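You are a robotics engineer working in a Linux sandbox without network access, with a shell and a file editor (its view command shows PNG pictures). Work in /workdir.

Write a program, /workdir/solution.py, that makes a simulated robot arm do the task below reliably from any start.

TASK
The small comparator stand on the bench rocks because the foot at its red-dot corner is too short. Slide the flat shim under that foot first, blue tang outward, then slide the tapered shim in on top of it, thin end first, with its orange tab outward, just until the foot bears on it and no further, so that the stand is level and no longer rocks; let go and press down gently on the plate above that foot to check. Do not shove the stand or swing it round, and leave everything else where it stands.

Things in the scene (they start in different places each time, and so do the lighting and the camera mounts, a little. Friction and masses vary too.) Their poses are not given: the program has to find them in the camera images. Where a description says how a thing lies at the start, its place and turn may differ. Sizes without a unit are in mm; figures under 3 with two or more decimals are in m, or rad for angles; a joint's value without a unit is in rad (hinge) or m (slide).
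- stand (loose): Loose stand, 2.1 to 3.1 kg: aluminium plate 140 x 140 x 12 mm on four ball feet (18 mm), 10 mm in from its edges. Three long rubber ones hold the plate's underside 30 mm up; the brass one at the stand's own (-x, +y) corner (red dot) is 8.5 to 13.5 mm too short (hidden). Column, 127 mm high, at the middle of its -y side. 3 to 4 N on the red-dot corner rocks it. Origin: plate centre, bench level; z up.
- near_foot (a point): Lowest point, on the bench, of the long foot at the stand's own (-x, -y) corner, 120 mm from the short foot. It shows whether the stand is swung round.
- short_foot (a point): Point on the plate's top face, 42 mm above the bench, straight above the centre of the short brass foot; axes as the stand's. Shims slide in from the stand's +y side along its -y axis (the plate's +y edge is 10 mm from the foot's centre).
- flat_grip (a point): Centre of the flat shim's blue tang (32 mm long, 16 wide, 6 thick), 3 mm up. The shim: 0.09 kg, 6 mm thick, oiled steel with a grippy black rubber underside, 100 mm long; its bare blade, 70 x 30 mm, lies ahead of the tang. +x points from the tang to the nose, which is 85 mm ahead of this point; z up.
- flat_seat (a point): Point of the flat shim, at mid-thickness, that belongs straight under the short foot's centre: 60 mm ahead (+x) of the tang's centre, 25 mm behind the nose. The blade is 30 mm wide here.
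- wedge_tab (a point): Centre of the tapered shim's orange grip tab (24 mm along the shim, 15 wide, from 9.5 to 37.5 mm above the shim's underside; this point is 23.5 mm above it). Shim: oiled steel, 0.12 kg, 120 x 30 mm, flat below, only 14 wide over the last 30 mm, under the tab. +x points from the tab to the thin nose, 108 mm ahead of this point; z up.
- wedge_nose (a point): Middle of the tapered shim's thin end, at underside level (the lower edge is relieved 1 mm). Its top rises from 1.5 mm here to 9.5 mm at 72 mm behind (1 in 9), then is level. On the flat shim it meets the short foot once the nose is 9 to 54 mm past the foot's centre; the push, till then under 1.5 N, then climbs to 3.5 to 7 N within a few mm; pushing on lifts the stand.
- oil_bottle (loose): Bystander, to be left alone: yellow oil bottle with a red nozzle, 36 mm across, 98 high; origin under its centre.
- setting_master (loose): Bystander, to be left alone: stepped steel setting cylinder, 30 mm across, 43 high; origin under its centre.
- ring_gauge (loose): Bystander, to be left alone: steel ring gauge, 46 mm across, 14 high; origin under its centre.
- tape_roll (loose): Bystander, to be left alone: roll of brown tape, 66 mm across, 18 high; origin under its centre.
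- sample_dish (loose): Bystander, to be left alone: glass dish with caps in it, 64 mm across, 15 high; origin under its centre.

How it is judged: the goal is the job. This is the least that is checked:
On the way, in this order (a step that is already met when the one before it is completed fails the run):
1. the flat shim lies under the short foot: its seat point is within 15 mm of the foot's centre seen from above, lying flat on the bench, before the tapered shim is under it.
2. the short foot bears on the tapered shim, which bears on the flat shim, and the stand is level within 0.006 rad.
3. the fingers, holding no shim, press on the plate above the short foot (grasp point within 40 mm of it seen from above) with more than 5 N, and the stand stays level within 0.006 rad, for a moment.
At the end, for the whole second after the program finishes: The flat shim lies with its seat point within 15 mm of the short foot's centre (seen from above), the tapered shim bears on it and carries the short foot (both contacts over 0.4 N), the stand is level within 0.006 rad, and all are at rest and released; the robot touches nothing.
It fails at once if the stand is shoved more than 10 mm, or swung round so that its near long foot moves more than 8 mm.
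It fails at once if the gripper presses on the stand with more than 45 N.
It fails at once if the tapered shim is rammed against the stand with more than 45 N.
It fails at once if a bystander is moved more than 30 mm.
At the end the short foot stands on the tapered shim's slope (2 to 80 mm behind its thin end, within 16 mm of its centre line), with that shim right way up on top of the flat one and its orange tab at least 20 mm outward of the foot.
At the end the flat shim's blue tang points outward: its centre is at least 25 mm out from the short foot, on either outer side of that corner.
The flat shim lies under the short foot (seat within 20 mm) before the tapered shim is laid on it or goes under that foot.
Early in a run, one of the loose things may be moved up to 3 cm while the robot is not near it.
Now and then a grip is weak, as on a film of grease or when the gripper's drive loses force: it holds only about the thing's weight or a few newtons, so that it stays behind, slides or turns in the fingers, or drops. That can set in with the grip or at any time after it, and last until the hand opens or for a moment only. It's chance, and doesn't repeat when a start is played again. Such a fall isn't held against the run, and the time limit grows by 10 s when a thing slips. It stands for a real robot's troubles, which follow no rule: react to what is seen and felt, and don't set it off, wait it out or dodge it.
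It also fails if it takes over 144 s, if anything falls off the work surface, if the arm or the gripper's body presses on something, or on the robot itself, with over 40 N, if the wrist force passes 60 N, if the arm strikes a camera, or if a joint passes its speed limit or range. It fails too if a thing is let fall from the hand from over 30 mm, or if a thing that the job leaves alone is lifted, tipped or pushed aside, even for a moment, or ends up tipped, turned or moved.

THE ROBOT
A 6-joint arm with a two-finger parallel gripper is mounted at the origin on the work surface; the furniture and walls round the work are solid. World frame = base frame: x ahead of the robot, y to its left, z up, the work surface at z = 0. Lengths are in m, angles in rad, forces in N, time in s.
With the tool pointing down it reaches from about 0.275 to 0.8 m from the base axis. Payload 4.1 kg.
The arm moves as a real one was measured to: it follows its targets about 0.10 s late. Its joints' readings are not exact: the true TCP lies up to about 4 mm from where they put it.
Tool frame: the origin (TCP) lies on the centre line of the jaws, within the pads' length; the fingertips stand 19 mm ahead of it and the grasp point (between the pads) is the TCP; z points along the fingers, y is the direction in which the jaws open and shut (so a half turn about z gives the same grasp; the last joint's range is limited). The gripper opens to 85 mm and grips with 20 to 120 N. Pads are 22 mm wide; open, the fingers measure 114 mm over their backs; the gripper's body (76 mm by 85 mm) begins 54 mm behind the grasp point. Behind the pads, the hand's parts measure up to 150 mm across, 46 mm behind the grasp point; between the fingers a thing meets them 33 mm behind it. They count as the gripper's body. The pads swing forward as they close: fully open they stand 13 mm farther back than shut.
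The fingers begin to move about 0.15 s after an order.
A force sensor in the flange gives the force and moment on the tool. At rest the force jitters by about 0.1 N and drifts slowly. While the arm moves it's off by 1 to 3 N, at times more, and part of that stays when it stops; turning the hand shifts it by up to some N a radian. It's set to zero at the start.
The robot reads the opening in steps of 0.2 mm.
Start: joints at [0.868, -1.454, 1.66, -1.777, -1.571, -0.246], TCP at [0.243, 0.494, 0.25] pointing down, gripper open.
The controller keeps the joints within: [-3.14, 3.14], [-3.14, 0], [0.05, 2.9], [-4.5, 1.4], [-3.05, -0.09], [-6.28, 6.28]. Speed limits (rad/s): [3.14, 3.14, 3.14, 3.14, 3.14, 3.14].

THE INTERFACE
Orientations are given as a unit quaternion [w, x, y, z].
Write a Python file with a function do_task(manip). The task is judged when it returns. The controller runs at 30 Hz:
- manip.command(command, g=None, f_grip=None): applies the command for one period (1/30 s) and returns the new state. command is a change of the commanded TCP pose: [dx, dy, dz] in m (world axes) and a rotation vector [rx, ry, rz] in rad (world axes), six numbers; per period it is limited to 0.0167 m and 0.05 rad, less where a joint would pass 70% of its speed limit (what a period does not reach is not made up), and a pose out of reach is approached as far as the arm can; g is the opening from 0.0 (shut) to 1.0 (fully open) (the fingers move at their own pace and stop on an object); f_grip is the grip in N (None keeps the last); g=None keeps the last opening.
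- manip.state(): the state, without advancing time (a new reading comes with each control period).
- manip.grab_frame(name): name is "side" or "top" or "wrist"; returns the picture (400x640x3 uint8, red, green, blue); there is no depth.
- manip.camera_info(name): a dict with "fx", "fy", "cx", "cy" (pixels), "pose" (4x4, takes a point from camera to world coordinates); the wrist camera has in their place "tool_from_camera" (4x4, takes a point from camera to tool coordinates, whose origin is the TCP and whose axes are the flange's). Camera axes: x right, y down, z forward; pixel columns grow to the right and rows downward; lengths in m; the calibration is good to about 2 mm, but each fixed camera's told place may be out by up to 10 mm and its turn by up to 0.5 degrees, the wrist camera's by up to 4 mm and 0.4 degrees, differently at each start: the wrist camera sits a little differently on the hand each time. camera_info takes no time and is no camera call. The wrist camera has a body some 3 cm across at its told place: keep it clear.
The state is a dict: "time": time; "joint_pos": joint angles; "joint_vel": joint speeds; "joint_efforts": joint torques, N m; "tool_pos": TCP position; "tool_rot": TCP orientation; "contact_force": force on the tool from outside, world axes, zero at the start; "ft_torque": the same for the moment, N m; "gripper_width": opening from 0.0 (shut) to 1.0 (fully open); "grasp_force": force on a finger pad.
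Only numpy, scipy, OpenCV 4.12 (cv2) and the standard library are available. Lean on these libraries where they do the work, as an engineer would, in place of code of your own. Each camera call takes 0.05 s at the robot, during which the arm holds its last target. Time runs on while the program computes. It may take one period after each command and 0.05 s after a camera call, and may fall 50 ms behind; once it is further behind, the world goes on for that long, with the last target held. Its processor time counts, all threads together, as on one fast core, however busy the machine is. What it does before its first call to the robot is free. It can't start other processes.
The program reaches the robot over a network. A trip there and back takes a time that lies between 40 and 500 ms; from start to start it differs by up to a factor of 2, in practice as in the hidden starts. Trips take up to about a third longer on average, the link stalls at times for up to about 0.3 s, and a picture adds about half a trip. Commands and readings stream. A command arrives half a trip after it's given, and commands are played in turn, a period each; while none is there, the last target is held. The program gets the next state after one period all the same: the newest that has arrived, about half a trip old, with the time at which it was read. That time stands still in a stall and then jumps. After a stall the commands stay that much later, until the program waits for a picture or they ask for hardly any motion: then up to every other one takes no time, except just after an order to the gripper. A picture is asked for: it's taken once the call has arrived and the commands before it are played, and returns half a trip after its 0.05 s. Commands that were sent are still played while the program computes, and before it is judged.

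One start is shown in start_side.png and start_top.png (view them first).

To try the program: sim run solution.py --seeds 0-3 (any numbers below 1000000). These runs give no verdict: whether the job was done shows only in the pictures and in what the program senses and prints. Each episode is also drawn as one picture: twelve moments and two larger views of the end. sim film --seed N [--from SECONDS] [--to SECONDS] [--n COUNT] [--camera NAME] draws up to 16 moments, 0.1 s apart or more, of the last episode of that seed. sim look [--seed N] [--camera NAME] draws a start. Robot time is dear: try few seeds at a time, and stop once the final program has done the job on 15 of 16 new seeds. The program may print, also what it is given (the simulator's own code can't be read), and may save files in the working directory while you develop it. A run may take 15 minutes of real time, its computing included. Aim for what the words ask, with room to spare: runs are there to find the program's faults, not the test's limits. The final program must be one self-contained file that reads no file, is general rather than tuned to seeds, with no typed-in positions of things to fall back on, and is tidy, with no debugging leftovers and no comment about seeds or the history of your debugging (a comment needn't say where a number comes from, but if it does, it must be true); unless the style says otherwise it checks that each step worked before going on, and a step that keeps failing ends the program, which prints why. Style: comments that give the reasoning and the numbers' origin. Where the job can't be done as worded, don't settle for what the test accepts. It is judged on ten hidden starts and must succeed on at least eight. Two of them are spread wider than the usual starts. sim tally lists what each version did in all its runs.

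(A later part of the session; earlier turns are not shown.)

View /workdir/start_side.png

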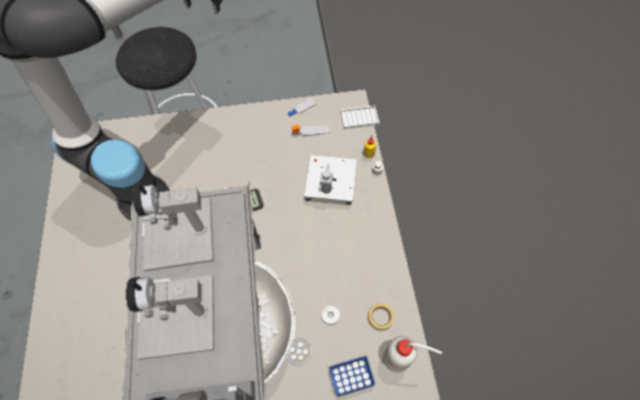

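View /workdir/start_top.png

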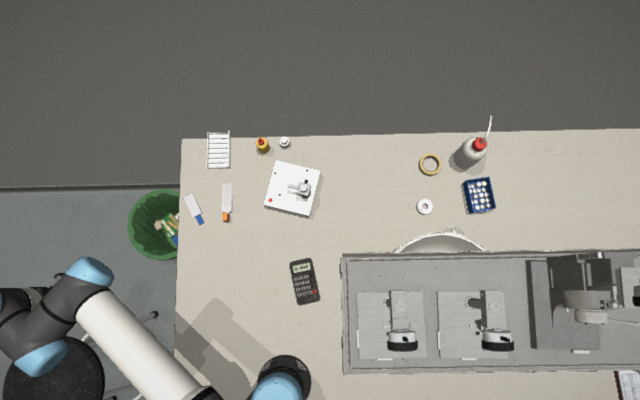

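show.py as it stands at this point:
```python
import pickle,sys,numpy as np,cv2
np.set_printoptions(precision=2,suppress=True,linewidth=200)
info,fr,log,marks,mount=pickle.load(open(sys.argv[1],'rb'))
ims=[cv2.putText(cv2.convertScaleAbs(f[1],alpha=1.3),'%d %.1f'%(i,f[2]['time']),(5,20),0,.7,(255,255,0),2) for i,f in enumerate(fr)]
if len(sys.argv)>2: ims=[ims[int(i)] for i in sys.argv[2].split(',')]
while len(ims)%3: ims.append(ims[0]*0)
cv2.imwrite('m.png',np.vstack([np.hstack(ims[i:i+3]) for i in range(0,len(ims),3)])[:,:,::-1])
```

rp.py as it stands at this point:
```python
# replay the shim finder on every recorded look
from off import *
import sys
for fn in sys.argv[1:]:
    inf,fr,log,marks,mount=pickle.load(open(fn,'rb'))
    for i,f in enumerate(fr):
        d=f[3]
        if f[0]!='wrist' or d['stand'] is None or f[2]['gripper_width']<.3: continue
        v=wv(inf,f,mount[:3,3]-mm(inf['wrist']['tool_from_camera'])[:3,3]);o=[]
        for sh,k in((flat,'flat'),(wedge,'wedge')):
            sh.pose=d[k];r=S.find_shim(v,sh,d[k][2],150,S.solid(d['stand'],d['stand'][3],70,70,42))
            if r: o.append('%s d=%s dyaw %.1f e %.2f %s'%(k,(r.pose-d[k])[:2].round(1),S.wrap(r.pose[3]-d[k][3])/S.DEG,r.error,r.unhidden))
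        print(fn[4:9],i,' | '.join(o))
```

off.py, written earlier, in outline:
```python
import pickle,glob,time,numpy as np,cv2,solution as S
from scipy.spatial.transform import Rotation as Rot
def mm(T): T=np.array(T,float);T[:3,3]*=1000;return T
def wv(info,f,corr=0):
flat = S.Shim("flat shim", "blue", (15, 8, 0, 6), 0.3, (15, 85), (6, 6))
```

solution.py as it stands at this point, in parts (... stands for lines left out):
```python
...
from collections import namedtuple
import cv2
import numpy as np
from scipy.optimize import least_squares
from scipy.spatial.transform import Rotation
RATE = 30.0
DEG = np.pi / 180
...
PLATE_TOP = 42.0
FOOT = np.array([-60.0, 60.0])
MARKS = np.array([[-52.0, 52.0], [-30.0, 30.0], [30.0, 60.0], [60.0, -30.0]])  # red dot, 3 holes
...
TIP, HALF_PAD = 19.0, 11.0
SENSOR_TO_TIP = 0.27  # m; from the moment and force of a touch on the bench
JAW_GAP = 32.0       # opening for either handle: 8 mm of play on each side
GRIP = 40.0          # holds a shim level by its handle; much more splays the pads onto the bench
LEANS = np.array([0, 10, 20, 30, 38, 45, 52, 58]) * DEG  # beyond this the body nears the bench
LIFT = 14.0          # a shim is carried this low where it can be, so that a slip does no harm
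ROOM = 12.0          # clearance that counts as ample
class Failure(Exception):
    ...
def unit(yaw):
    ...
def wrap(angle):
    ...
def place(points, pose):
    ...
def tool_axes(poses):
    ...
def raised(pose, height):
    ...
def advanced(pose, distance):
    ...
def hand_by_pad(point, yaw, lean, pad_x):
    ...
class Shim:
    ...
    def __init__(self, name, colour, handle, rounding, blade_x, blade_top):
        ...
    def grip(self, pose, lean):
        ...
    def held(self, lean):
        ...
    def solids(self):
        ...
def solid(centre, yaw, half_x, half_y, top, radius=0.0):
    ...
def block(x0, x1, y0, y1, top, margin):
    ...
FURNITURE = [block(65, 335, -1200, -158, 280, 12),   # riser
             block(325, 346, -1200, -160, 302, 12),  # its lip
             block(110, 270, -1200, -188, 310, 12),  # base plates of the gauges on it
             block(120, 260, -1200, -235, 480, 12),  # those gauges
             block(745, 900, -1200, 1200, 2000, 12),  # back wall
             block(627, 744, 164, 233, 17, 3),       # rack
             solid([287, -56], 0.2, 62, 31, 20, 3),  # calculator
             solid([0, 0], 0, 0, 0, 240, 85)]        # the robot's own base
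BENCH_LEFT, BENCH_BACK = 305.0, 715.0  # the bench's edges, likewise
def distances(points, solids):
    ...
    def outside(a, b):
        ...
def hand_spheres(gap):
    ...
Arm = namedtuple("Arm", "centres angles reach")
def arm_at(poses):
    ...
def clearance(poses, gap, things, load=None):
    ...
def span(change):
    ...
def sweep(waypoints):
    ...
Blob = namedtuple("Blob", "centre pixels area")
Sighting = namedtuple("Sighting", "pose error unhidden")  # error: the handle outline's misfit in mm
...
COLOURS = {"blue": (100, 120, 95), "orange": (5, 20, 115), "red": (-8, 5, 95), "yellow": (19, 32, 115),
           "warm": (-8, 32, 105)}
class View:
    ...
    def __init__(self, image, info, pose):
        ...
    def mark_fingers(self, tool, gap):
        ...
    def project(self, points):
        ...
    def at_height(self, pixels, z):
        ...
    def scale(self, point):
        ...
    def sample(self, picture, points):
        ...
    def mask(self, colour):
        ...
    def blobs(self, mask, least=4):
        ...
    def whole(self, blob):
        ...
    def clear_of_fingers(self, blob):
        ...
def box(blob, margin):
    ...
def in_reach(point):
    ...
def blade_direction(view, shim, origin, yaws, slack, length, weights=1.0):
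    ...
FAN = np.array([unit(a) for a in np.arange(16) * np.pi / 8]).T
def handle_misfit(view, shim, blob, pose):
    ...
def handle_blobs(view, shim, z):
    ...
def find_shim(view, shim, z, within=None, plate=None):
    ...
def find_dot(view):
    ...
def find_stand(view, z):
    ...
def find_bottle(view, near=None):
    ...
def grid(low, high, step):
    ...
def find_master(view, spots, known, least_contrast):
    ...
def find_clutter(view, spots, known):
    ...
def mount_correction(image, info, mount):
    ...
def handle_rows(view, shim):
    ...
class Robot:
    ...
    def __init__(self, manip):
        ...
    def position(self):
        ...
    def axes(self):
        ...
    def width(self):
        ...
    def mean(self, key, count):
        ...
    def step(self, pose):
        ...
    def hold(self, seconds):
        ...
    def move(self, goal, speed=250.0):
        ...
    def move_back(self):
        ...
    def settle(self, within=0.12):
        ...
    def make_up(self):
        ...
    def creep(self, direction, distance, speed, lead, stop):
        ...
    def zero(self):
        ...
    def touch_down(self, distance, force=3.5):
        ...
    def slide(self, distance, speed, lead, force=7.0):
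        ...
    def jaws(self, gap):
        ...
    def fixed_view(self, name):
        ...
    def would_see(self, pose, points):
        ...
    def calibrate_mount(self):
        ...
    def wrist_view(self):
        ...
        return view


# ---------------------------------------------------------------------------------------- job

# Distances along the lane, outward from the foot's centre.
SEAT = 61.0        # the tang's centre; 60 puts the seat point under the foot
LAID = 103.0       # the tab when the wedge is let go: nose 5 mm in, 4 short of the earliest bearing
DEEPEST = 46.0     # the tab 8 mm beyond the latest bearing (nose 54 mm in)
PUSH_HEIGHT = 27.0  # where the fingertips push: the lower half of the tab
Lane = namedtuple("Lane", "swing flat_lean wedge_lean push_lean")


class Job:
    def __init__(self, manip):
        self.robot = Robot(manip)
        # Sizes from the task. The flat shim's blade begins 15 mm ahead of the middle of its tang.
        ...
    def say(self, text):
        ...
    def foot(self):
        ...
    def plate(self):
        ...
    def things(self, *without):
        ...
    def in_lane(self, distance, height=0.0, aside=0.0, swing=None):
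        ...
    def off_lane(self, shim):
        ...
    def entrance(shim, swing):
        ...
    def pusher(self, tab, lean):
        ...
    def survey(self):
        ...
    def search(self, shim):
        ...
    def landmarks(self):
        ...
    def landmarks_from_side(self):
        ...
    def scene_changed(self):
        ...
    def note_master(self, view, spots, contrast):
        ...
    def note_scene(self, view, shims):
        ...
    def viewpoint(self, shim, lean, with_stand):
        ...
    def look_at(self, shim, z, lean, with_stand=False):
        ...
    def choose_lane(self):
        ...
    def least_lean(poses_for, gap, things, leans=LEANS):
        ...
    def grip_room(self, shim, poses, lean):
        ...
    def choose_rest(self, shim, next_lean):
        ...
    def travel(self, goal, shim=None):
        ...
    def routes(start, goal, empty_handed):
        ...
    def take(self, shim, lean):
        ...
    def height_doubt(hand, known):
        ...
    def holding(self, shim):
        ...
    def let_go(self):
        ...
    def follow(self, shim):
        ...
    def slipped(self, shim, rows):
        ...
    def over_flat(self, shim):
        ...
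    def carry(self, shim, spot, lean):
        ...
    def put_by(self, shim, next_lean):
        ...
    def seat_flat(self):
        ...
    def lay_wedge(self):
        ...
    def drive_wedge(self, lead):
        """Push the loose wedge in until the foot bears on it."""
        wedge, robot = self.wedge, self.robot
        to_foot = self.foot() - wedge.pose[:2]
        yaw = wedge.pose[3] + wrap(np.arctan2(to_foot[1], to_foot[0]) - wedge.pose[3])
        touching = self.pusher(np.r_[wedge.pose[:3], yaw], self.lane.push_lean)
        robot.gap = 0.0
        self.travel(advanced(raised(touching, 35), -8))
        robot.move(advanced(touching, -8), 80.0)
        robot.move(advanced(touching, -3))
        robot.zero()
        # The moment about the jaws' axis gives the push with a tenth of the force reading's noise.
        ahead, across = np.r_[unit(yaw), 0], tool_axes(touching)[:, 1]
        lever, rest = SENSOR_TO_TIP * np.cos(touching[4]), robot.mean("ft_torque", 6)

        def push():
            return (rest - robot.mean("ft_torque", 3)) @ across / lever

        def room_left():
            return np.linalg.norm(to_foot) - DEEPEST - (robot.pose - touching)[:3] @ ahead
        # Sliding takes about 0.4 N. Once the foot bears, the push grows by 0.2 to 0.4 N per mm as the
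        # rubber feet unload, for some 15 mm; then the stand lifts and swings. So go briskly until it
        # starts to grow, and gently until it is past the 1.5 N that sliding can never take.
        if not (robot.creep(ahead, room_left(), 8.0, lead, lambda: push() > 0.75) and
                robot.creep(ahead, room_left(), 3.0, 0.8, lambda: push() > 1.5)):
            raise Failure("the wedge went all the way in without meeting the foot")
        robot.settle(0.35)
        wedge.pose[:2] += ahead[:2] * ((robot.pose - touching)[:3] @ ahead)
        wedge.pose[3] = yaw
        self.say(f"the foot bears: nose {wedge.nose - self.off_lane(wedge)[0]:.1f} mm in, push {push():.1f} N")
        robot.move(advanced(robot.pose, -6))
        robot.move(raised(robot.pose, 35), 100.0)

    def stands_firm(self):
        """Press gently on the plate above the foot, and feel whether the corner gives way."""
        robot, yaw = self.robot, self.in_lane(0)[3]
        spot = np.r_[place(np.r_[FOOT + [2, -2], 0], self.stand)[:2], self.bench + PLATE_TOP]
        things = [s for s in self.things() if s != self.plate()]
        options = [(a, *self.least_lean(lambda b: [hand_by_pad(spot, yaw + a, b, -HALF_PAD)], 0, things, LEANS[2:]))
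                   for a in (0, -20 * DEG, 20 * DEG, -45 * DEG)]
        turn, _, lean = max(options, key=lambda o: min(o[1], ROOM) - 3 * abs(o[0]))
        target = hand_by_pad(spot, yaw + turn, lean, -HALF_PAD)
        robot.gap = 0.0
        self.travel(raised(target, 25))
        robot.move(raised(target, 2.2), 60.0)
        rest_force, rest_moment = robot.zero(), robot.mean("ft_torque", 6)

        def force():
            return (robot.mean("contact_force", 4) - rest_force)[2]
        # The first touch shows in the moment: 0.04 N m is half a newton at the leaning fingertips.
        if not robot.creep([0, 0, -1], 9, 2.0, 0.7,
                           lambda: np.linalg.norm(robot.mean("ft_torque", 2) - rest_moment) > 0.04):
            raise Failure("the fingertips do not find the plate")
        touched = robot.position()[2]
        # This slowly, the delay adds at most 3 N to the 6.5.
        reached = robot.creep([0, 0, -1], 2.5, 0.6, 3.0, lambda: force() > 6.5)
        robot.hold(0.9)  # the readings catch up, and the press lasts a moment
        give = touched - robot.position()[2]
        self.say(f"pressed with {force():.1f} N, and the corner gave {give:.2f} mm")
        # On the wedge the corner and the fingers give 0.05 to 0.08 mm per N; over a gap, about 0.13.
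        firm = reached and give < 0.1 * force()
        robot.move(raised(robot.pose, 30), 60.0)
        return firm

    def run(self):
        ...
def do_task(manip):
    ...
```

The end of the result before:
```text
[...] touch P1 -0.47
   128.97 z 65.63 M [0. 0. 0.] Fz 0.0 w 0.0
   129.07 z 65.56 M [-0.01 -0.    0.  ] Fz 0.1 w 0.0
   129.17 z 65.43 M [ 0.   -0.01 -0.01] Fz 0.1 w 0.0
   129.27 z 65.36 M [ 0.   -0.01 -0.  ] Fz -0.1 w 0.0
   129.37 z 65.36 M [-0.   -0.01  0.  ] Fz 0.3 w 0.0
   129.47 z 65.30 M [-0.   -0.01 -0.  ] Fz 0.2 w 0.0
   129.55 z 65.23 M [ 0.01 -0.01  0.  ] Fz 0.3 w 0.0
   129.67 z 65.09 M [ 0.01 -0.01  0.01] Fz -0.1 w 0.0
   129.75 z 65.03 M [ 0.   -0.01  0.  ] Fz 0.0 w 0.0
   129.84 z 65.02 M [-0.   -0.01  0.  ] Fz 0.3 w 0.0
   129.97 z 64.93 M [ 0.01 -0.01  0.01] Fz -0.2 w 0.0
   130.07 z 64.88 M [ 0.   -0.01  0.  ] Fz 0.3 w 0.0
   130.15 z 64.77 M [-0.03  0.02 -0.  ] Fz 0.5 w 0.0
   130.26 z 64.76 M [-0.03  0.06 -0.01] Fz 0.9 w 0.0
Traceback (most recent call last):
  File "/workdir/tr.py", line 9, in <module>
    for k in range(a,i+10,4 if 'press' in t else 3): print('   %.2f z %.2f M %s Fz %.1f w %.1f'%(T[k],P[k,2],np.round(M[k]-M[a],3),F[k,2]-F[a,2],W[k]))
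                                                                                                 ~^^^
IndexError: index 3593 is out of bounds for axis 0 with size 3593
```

```bash
cd /workdir && python3 - <<'E'
s=open('solution.py').read()
def rep(a,b,n=1):
    global s
    assert s.count(a)==n,(s.count(a),a); s=s.replace(a,b)
rep('''        # The first touch shows in the moment: 0.04 N m is half a newton at the leaning fingertips.
''','''        # The first touch shows in the moment: 0.12 N m is three times its drift, and under 1 N at the tips.
''')
rep("rest_moment) > 0.04)","rest_moment) > 0.12)")
rep("give 0.05 to 0.08 mm per N","give 0.04 to 0.08 mm per N")
rep('''        # starts to grow, and gently until it is past the 1.5 N that sliding can never take.
''','''        # starts to grow, then gently to 2 N: above the task's 1.5 N for sliding, below its 3.5 for lifting.
''')
rep("lambda: push() > 1.5)","lambda: push() > 2.0)")
rep('''LAID = 103.0       # the tab when the wedge is let go: nose 5 mm in, 4 short of the earliest bearing
DEEPEST = 46.0     # the tab 8 mm beyond the latest bearing (nose 54 mm in)
PUSH_HEIGHT = 27.0  # where the fingertips push: the lower half of the tab
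''','''LAID = 103.0       # the tab when the wedge is let go: nose 5 mm in, short of the task's least 9
DEEPEST = 46.0     # the tab with the nose 8 mm beyond the task's greatest 54
PUSH_HEIGHT = 27.0  # above the bench, where the fingertips push: the lower half of the tab
''')
open('solution.py','w').write(s)
E
awk 'length>120' solution.py; python3 -c "import solution"; sim run solution.py --seeds 300-303
```

```text
seed 300: ran (109.26 s, 0.38 s of it while the program computed)
  peaks (forces smoothed over 0.04 s; joint_speed as a share of its limit): {'wrist_N': 10.86, 'joint_speed': 0.35}
  printed:
       5.2 s  lane swung 0 deg, leans 30, 10 and 20 deg, room 14 mm
      26.6 s  flat shim put down by the lane
      43.7 s  flat shim seated: -1.1 mm along, 1.4 mm aside
      55.1 s  the wedge has slipped
      67.0 s  wedge put down by the lane
      68.5 s  flat shim seated: -1.3 mm along, 1.3 mm aside
      84.9 s  wedge laid: nose 6.1 mm in, 1.4 mm aside
      98.2 s  the foot bears: nose 40.4 mm in, push 2.1 N
     105.6 s  pressed with 9.8 N, and the corner gave 0.55 mm
     107.7 s  done: nose 38.6 mm in, 0.6 mm aside
seed 301: ran (22.52 s, 0.09 s of it while the program computed)
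  peaks (forces smoothed over 0.04 s; joint_speed as a share of its limit): {'wrist_N': 1.35, 'joint_speed': 0.3}
  printed:
       4.7 s  lane swung 0 deg, leans 20, 10 and 20 deg, room 27 mm
      21.1 s  giving up: cannot make out how the flat shim lies
seed 302: ran (118.92 s, 0.68 s of it while the program computed)
  peaks (forces smoothed over 0.04 s; joint_speed as a share of its limit): {'wrist_N': 23.21, 'joint_speed': 0.54}
  printed:
       4.6 s  lane swung 32 deg, leans 0, 0 and 20 deg, room 17 mm
      21.8 s  flat shim put down by the lane
      23.8 s  lane swung 24 deg, leans 0, 0 and 20 deg, room 16 mm
      37.0 s  flat shim seated: +3.4 mm along, 1.5 mm aside
      46.6 s  the wedge has slipped
      52.9 s  no firm grip on the wedge: 14.8 mm, 4 N
      65.2 s  wedge put down by the lane
      66.8 s  flat shim seated: +3.1 mm along, 1.8 mm aside
      82.6 s  wedge laid: nose 6.4 mm in, 0.2 mm aside
      91.0 s  the foot bears: nose 25.8 mm in, push 2.2 N
      98.3 s  pressed with 10.3 N, and the corner gave 0.52 mm
     117.4 s  giving up: cannot make out how the wedge lies
seed 303: ran (87.44 s, 0.69 s of it while the program computed)
  peaks (forces smoothed over 0.04 s; joint_speed as a share of its limit): {'wrist_N': 20.49, 'joint_speed': 0.42}
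  printed:
       4.7 s  lane swung 0 deg, leans 20, 10 and 20 deg, room 33 mm
      14.4 s  the flat shim has slipped
      20.8 s  no firm grip on the flat shim: 15.6 mm, 6 N
      34.0 s  flat shim put down by the lane
      49.8 s  flat shim seated: +2.8 mm along, 1.5 mm aside
      67.0 s  wedge laid: nose 6.4 mm in, 1.0 mm aside
      77.9 s  the foot bears: nose 44.4 mm in, push 2.2 N
      84.1 s  pressed with 9.1 N, and the corner gave 0.47 mm
      86.0 s  done: nose 42.5 mm in, 0.2 mm aside
seed 300 drawn, picture: /workdir/pics/film_47_300.png
seed 301 drawn, picture: /workdir/pics/film_47_301.png
seed 302 drawn, picture: /workdir/pics/film_47_302.png
seed 303 drawn, picture: /workdir/pics/film_47_303.png
4 run
```

```bash
cd /workdir && sim film --seed 302 --from 99 --to 118 --n 16 --camera wrist; ./mkdev.sh; sim run dev.py --seeds 301; f=$(ls -t d/r_*.pkl | head -1); python3 show.py $f; python3 rp.py $f
```

View /workdir/m.png

View /workdir/pics/film_47_302.png

```text
picture: /workdir/pics/part_4_302.png
seed 301: ran (22.6 s, 0.19 s of it while the program computed)
  peaks (forces smoothed over 0.04 s; joint_speed as a share of its limit): {'wrist_N': 1.35, 'joint_speed': 0.3}
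  printed:
       4.7 s  lane swung 0 deg, leans 20, 10 and 20 deg, room 27 mm
      21.1 s  giving up: cannot make out how the flat shim lies
    d/r_31271.pkl mount [ 1.3  1.1 -1.1] bench 0.0 stand [ 6.0655e+02 -1.0166e+02  3.1200e+00  5.1000e-01]
seed 301 drawn, picture: /workdir/pics/film_48_301.png
1 run
31271 4 
31271 5 flat d=[-9.4  7. ] dyaw -1.0 e 1.34 True | wedge d=[8.7 0.8] dyaw -0.8 e 1.80 False
31271 6 
31271 7 flat d=[0. 0.] dyaw 0.0 e 1.34 True | wedge d=[9.2 0.9] dyaw -0.8 e 1.82 False
31271 8 
31271 9 flat d=[-0.2  0.3] dyaw 0.0 e 1.33 True | wedge d=[9.2 0.8] dyaw -0.5 e 1.82 False
31271 10 
31271 11 flat d=[-0.  -0.1] dyaw 0.0 e 1.40 True | wedge d=[8.7 0.8] dyaw -0.8 e 1.80 False
```

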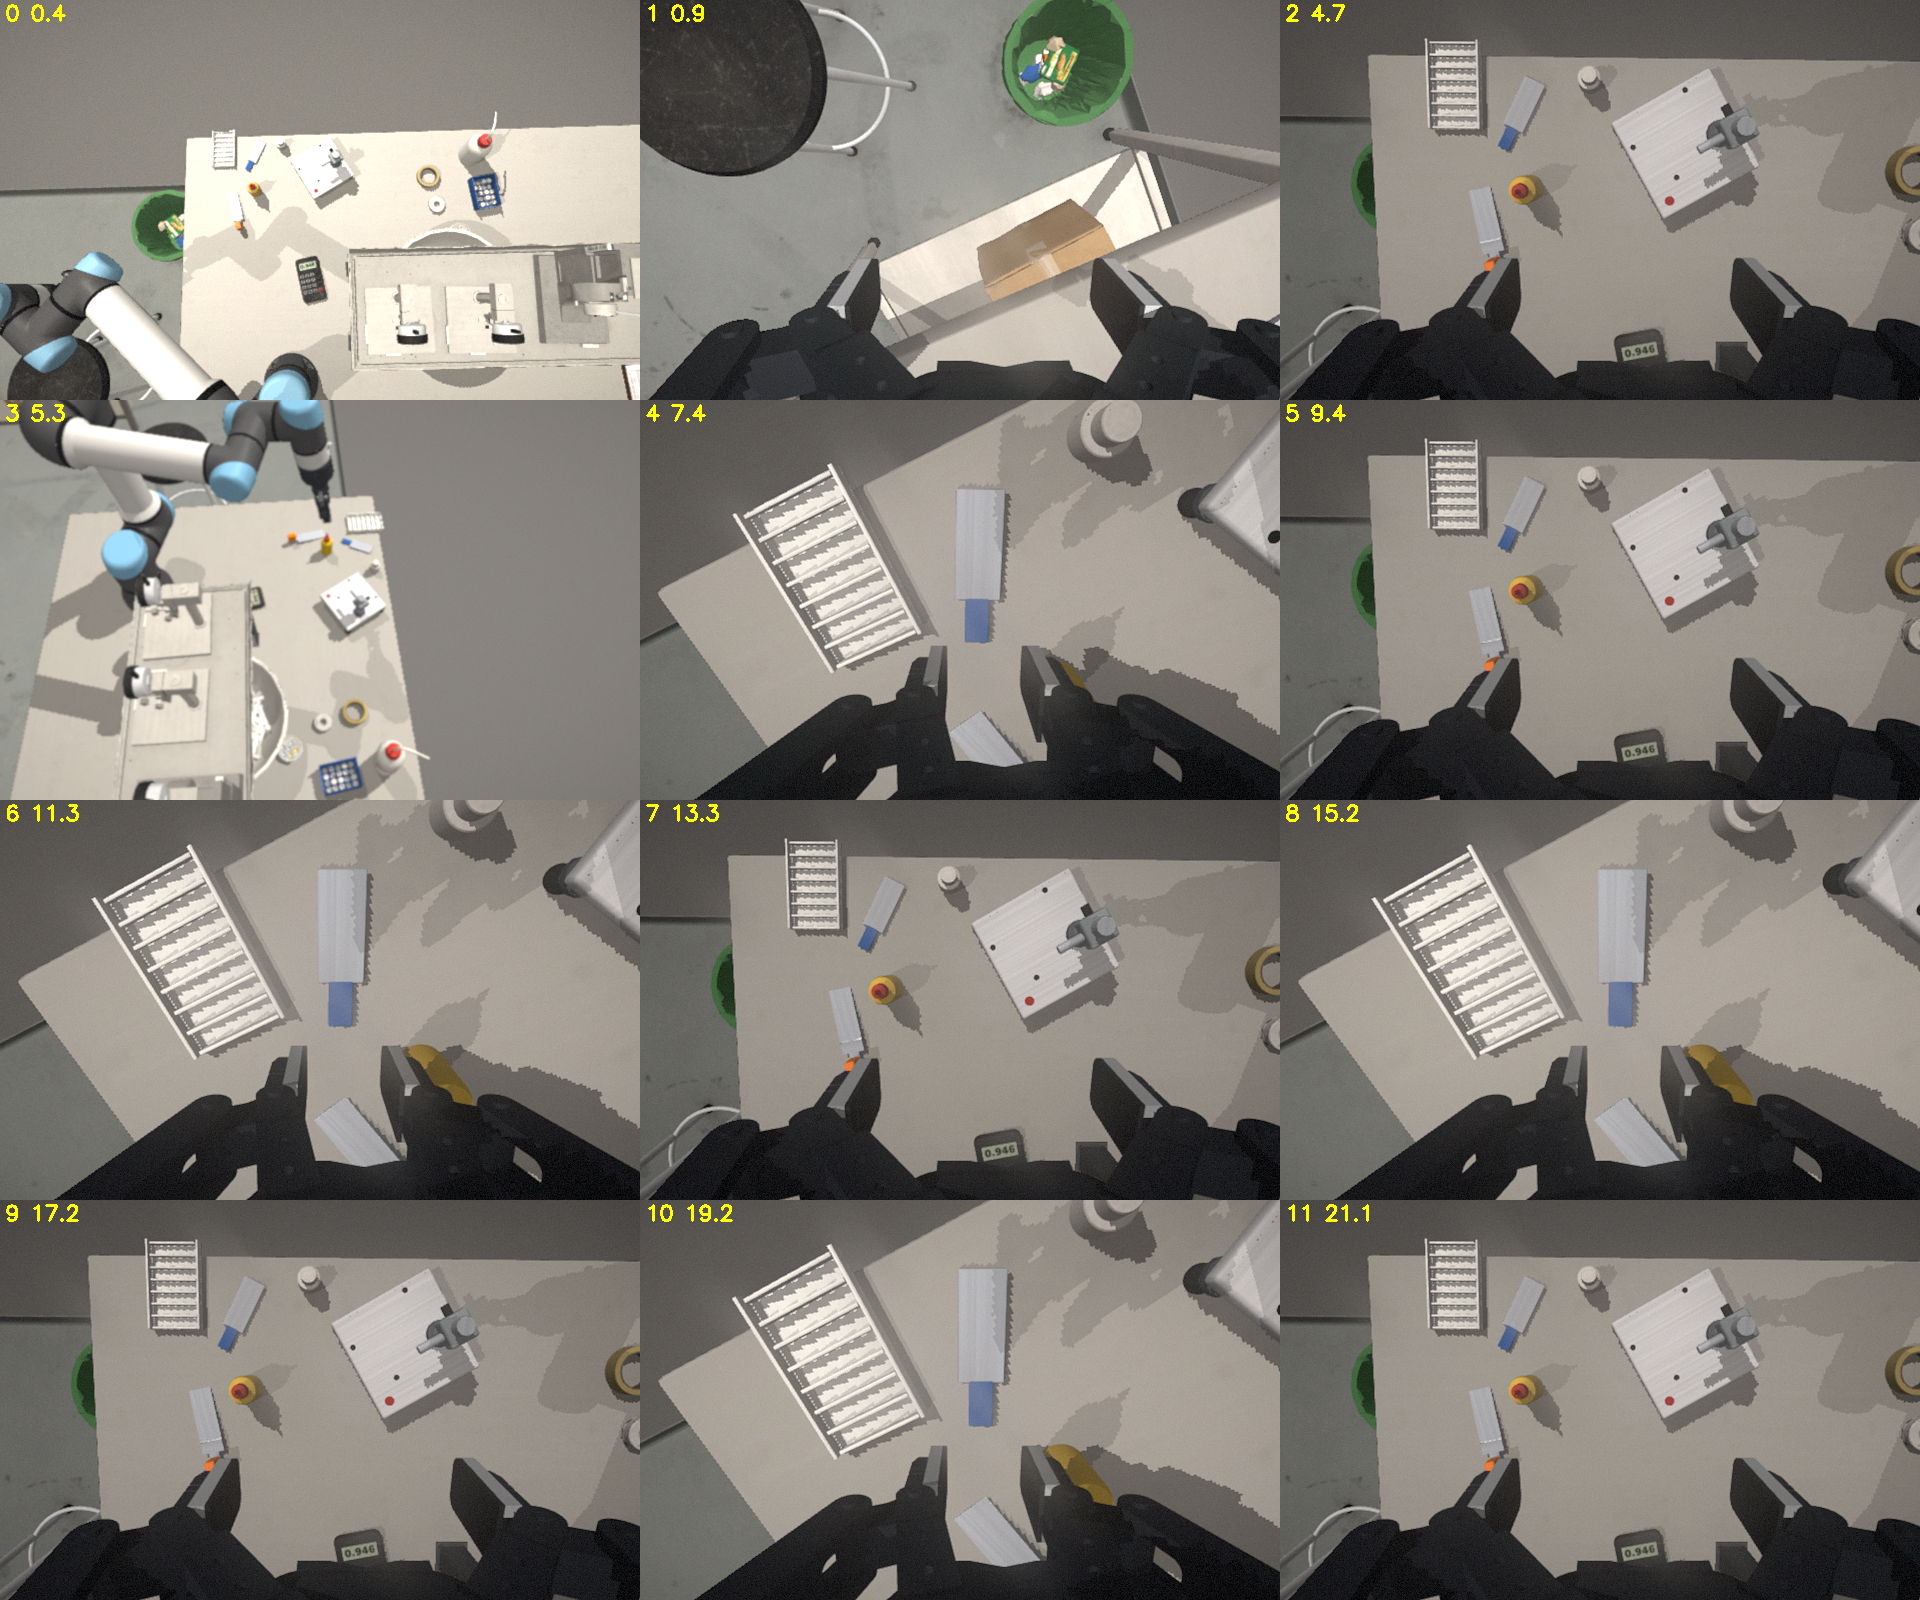

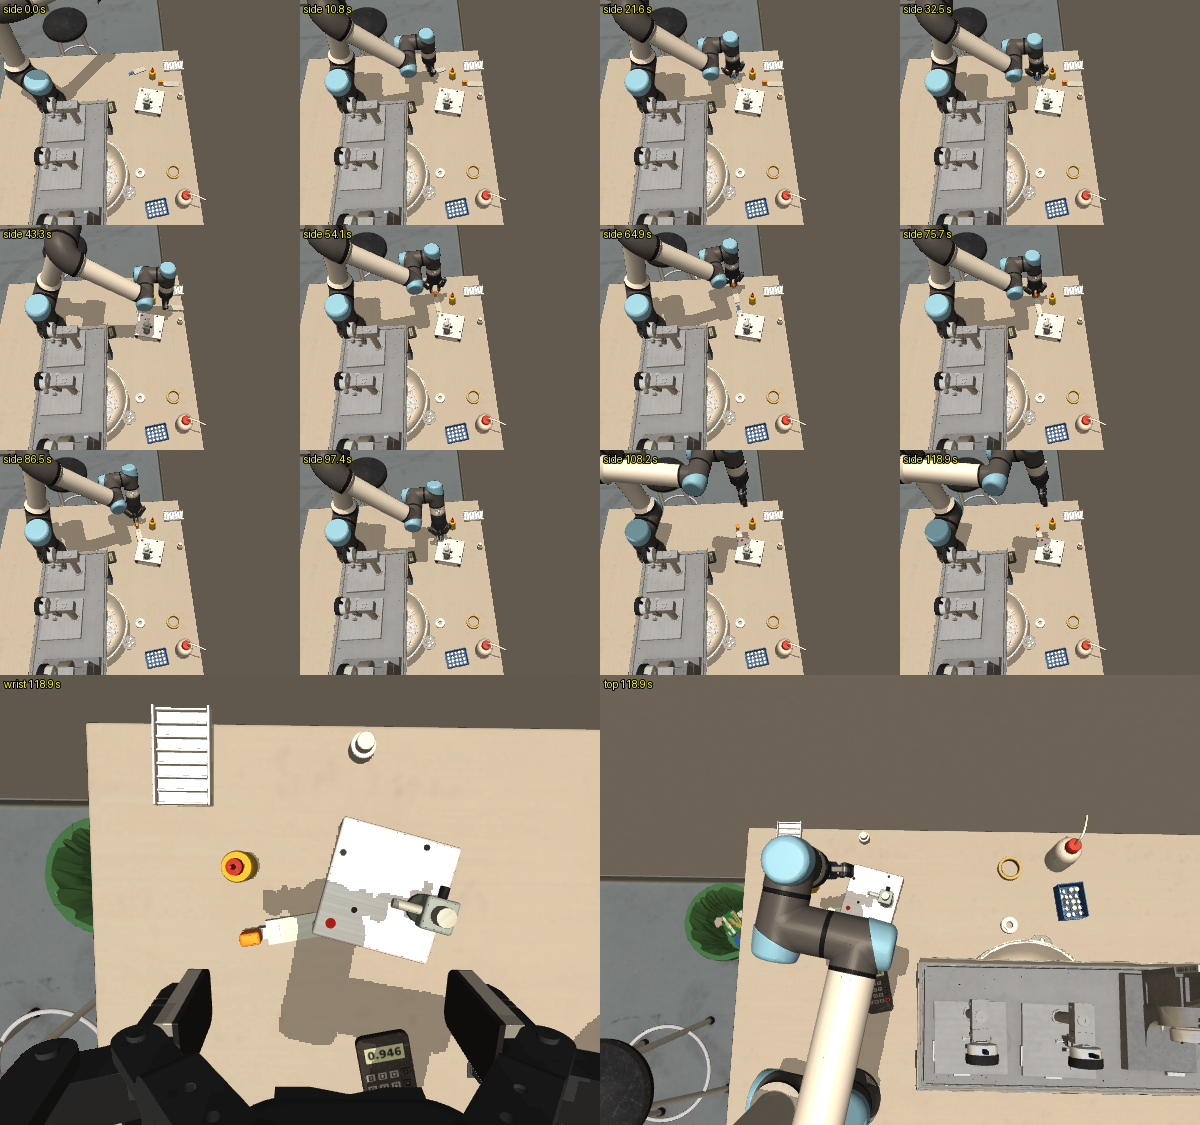

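View /workdir/pics/part_4_302.png

```bash
cd /workdir && python3 - <<'E'
from off import *
import os
for fn in sorted(glob.glob('d/r_*.pkl'),key=os.path.getmtime)[-18:]:
    inf,fr,log,marks,mount=pickle.load(open(fn,'rb'));o={'flat':[],'wedge':[]}
    for i,f in enumerate(fr):
        d=f[3]
        if f[0]!='wrist' or d['stand'] is None: continue
        v=wv(inf,f,mount[:3,3]-mm(inf['wrist']['tool_from_camera'])[:3,3])
        for sh,k in((flat,'flat'),(wedge,'wedge')):
            if np.linalg.norm(d[k][:2]-d['pose'][:2])>130 or abs(S.wrap(d[k][3]-d['pose'][3]))>.1 or f[2]['gripper_width']<.3: continue
            pts=S.place(np.array([[x,y,sh.handle_top] for x in(-6,-3,0,3,6) for y in(-2,0,2)]+[[40,0,8]]),d[k]);h=v.sample(v.hsv,pts[None])[0]
            o[k].append(str(np.median(h[:-1],0).astype(int))+'/%d,%d'%tuple(h[-1,:2]))
    print(fn,*o['flat'],'|',*o['wedge'])
E
```

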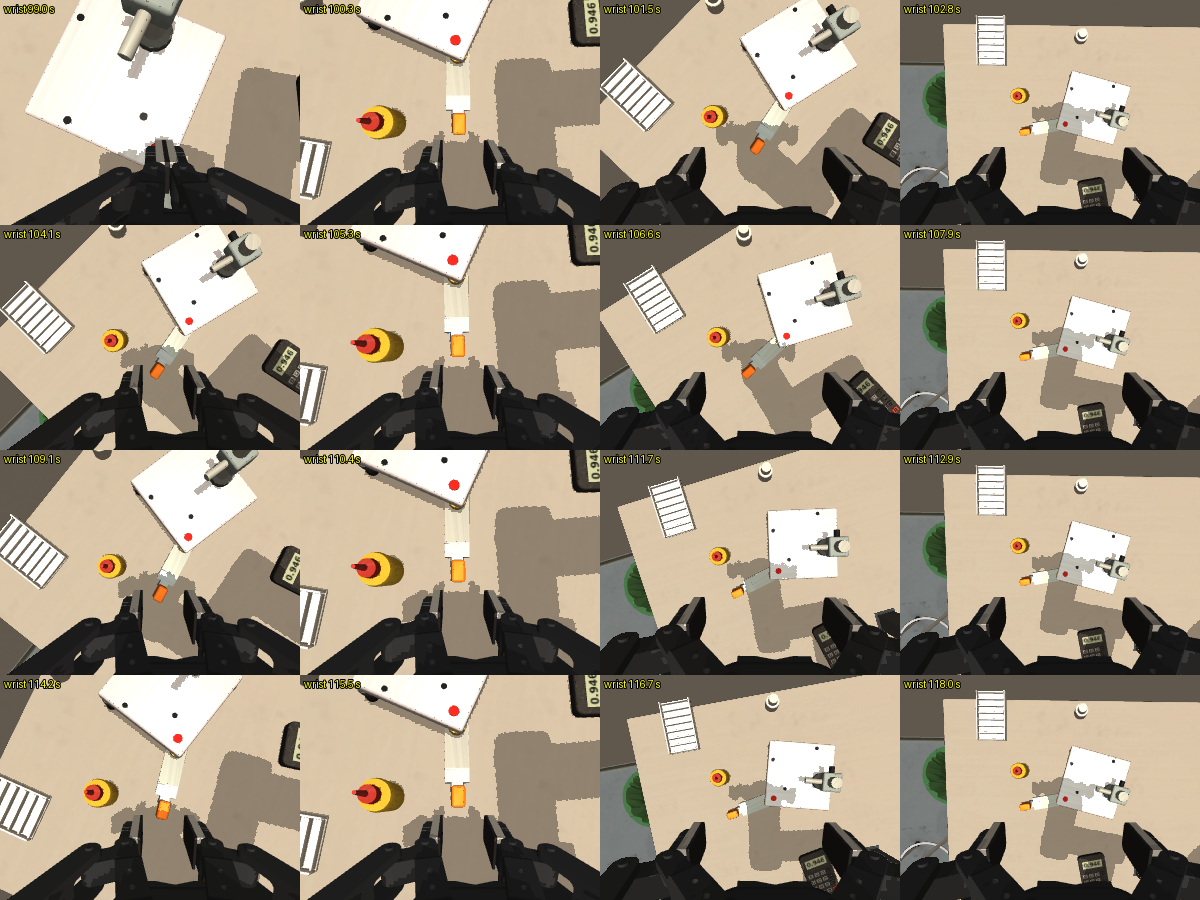

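```text
d/r_14651.pkl [107 178 116]/17,17 [107 177 137]/15,14 [107 177 137]/15,16 [ 16  15 176]/15,18 [ 15 182 189]/12,16 [ 15 182 188]/14,17 [ 15 186 188]/12,18 | [ 14 193 205]/17,16 [ 16 177 183]/14,17 [ 15 184 190]/16,17 [ 15 186 189]/14,17 [ 15 186 189]/15,18 [ 15 187 188]/15,18
d/r_15321.pkl [109 126  86]/110,9 [109 143 122]/111,10 [109 146 115]/107,9 [110   8 154]/106,9 [ 11 189 192]/120,5 | [ 10 188 148]/107,9 [ 11 187 199]/109,7 [ 11 187 192]/114,8
d/r_16342.pkl [109 136  83]/147,5 [109 141 121]/158,5 [109 143 119]/160,6 [ 11 186 177]/164,8 [ 10 162  98]/168,10 | [ 15  23 153]/168,6 [ 11 188 175]/168,8 [ 11 187 180]/8,59 [ 11 189 181]/157,7
d/r_17666.pkl [108 179  82]/101,5 [108 179 128]/82,11 [108 179 134]/78,11 [ 82  10 179]/76,9 [ 14 202 208]/83,12 | [ 15 192 207]/104,7 [ 14 200 208]/79,11 [ 14 201 208]/81,9
d/r_18812.pkl [108 178  62]/46,4 [108 177  84]/30,4 [108 178  85]/38,6 |
d/r_19774.pkl [15 14 82]/17,12 [103   9 192]/16,16 [108 179 140]/104,9 [105   9 179]/105,6 [ 13 197 205]/97,7 | [ 13 197 205]/103,10 [ 13 196 209]/104,7 [ 13 197 205]/100,8
d/r_20774.pkl [15 14 82]/14,14 [108 177 150]/100,8 [108 178 140]/101,8 [105   9 178]/109,7 | [ 13 196 205]/103,10 [ 13 197 209]/109,9
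d/r_21423.pkl [108 174 150]/132,5 [108 175 143]/129,6 [108 176  93]/129,6 [128   4 160]/135,5 [ 12 198 212]/120,4 | [ 12 200 194]/126,6 [ 12 205 209]/126,5 [ 12 198 162]/132,5
d/r_22643.pkl [110 121  94]/55,5 [109 150 156]/58,5 [109 158 153]/65,5 [ 53   5 123]/65,4 [ 13 180 202]/68,6 | [ 11 165 118]/61,4 [ 14 181 214]/34,4 [ 13 180 202]/64,5
d/r_23800.pkl [109 144 101]/10,16 [109 143 124]/13,17 [109 143 108]/13,17 [ 13  17 162]/15,17 [ 11 190 182]/14,10 | [111  10  32]/11,16 [ 15 175 198]/12,18 [ 11 189 193]/14,18 [ 11 190 180]/14,19
d/r_24039.pkl [ 69   6 107]/70,4 [108 181 133]/73,6 [108 181 125]/72,6 [108 182 125]/83,7 [108 182 125]/77,7 [ 71   6 178]/72,6 [ 72   7 186]/67,7 | [ 12 210 115]/77,7 [ 12 210 116]/71,7 [ 12 210 115]/74,8 [ 14 196 199]/69,6 [ 14 197 196]/71,7
d/r_25409.pkl [108 183  66]/67,7 [109 177 148]/71,7 [108 180  73]/11,15 [108 177 156]/73,7 [108 176  74]/16,15 | [ 12 204 216]/63,6
d/r_26044.pkl [110 112  82]/109,3 [110 138 116]/92,4 [109 142 120]/105,3 [ 91   3 144]/91,4 [ 11 185 203]/93,3 | [ 18  16 138]/21,14 [ 11 183 211]/104,4 [ 11 185 202]/77,2
d/r_27651.pkl [107 177 116]/16,15 [107 179 126]/15,17 [107 178 130]/14,18 [ 16  16 171]/16,17 [ 15 179 189]/13,17 | [ 14 193 205]/15,16 [ 16 176 183]/14,18 [ 15 183 190]/16,17 [ 15 186 189]/15,17
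d/r_28409.pkl [108 182  65]/67,6 [108 179  66]/71,7 [109 177 147]/65,6 [108 179  70]/61,5 [ 73   6 186]/68,6 [ 71   6 221]/64,6 | [ 17  14 154]/16,17 [ 17  14 154]/13,16 [17 15 82]/15,16 [ 12 210 117]/71,7 [ 12 197 222]/67,8 [ 16 176 232]/73,7
d/r_29812.pkl [108 177  62]/31,6 [108 181  72]/39,5 [108 179  85]/28,7 [108 181  85]/23,6 [30  5 91]/30,5 [30  5 94]/15,8 | [ 12 205 115]/31,5 [ 12 209 114]/33,5 [ 12 201 148]/30,5 [ 12 203 142]/17,7
d/r_30454.pkl [ 16   8 167]/16,9 [108 179 101]/115,13 [108 178 116]/111,13 [116  12 129]/111,13 | [ 12 208 158]/116,14 [ 12 204 172]/116,13
d/r_31271.pkl [112  83 120]/122,4 [112  80 119]/130,5 [111  82 118]/130,5 [111  79 118]/136,5 |
```

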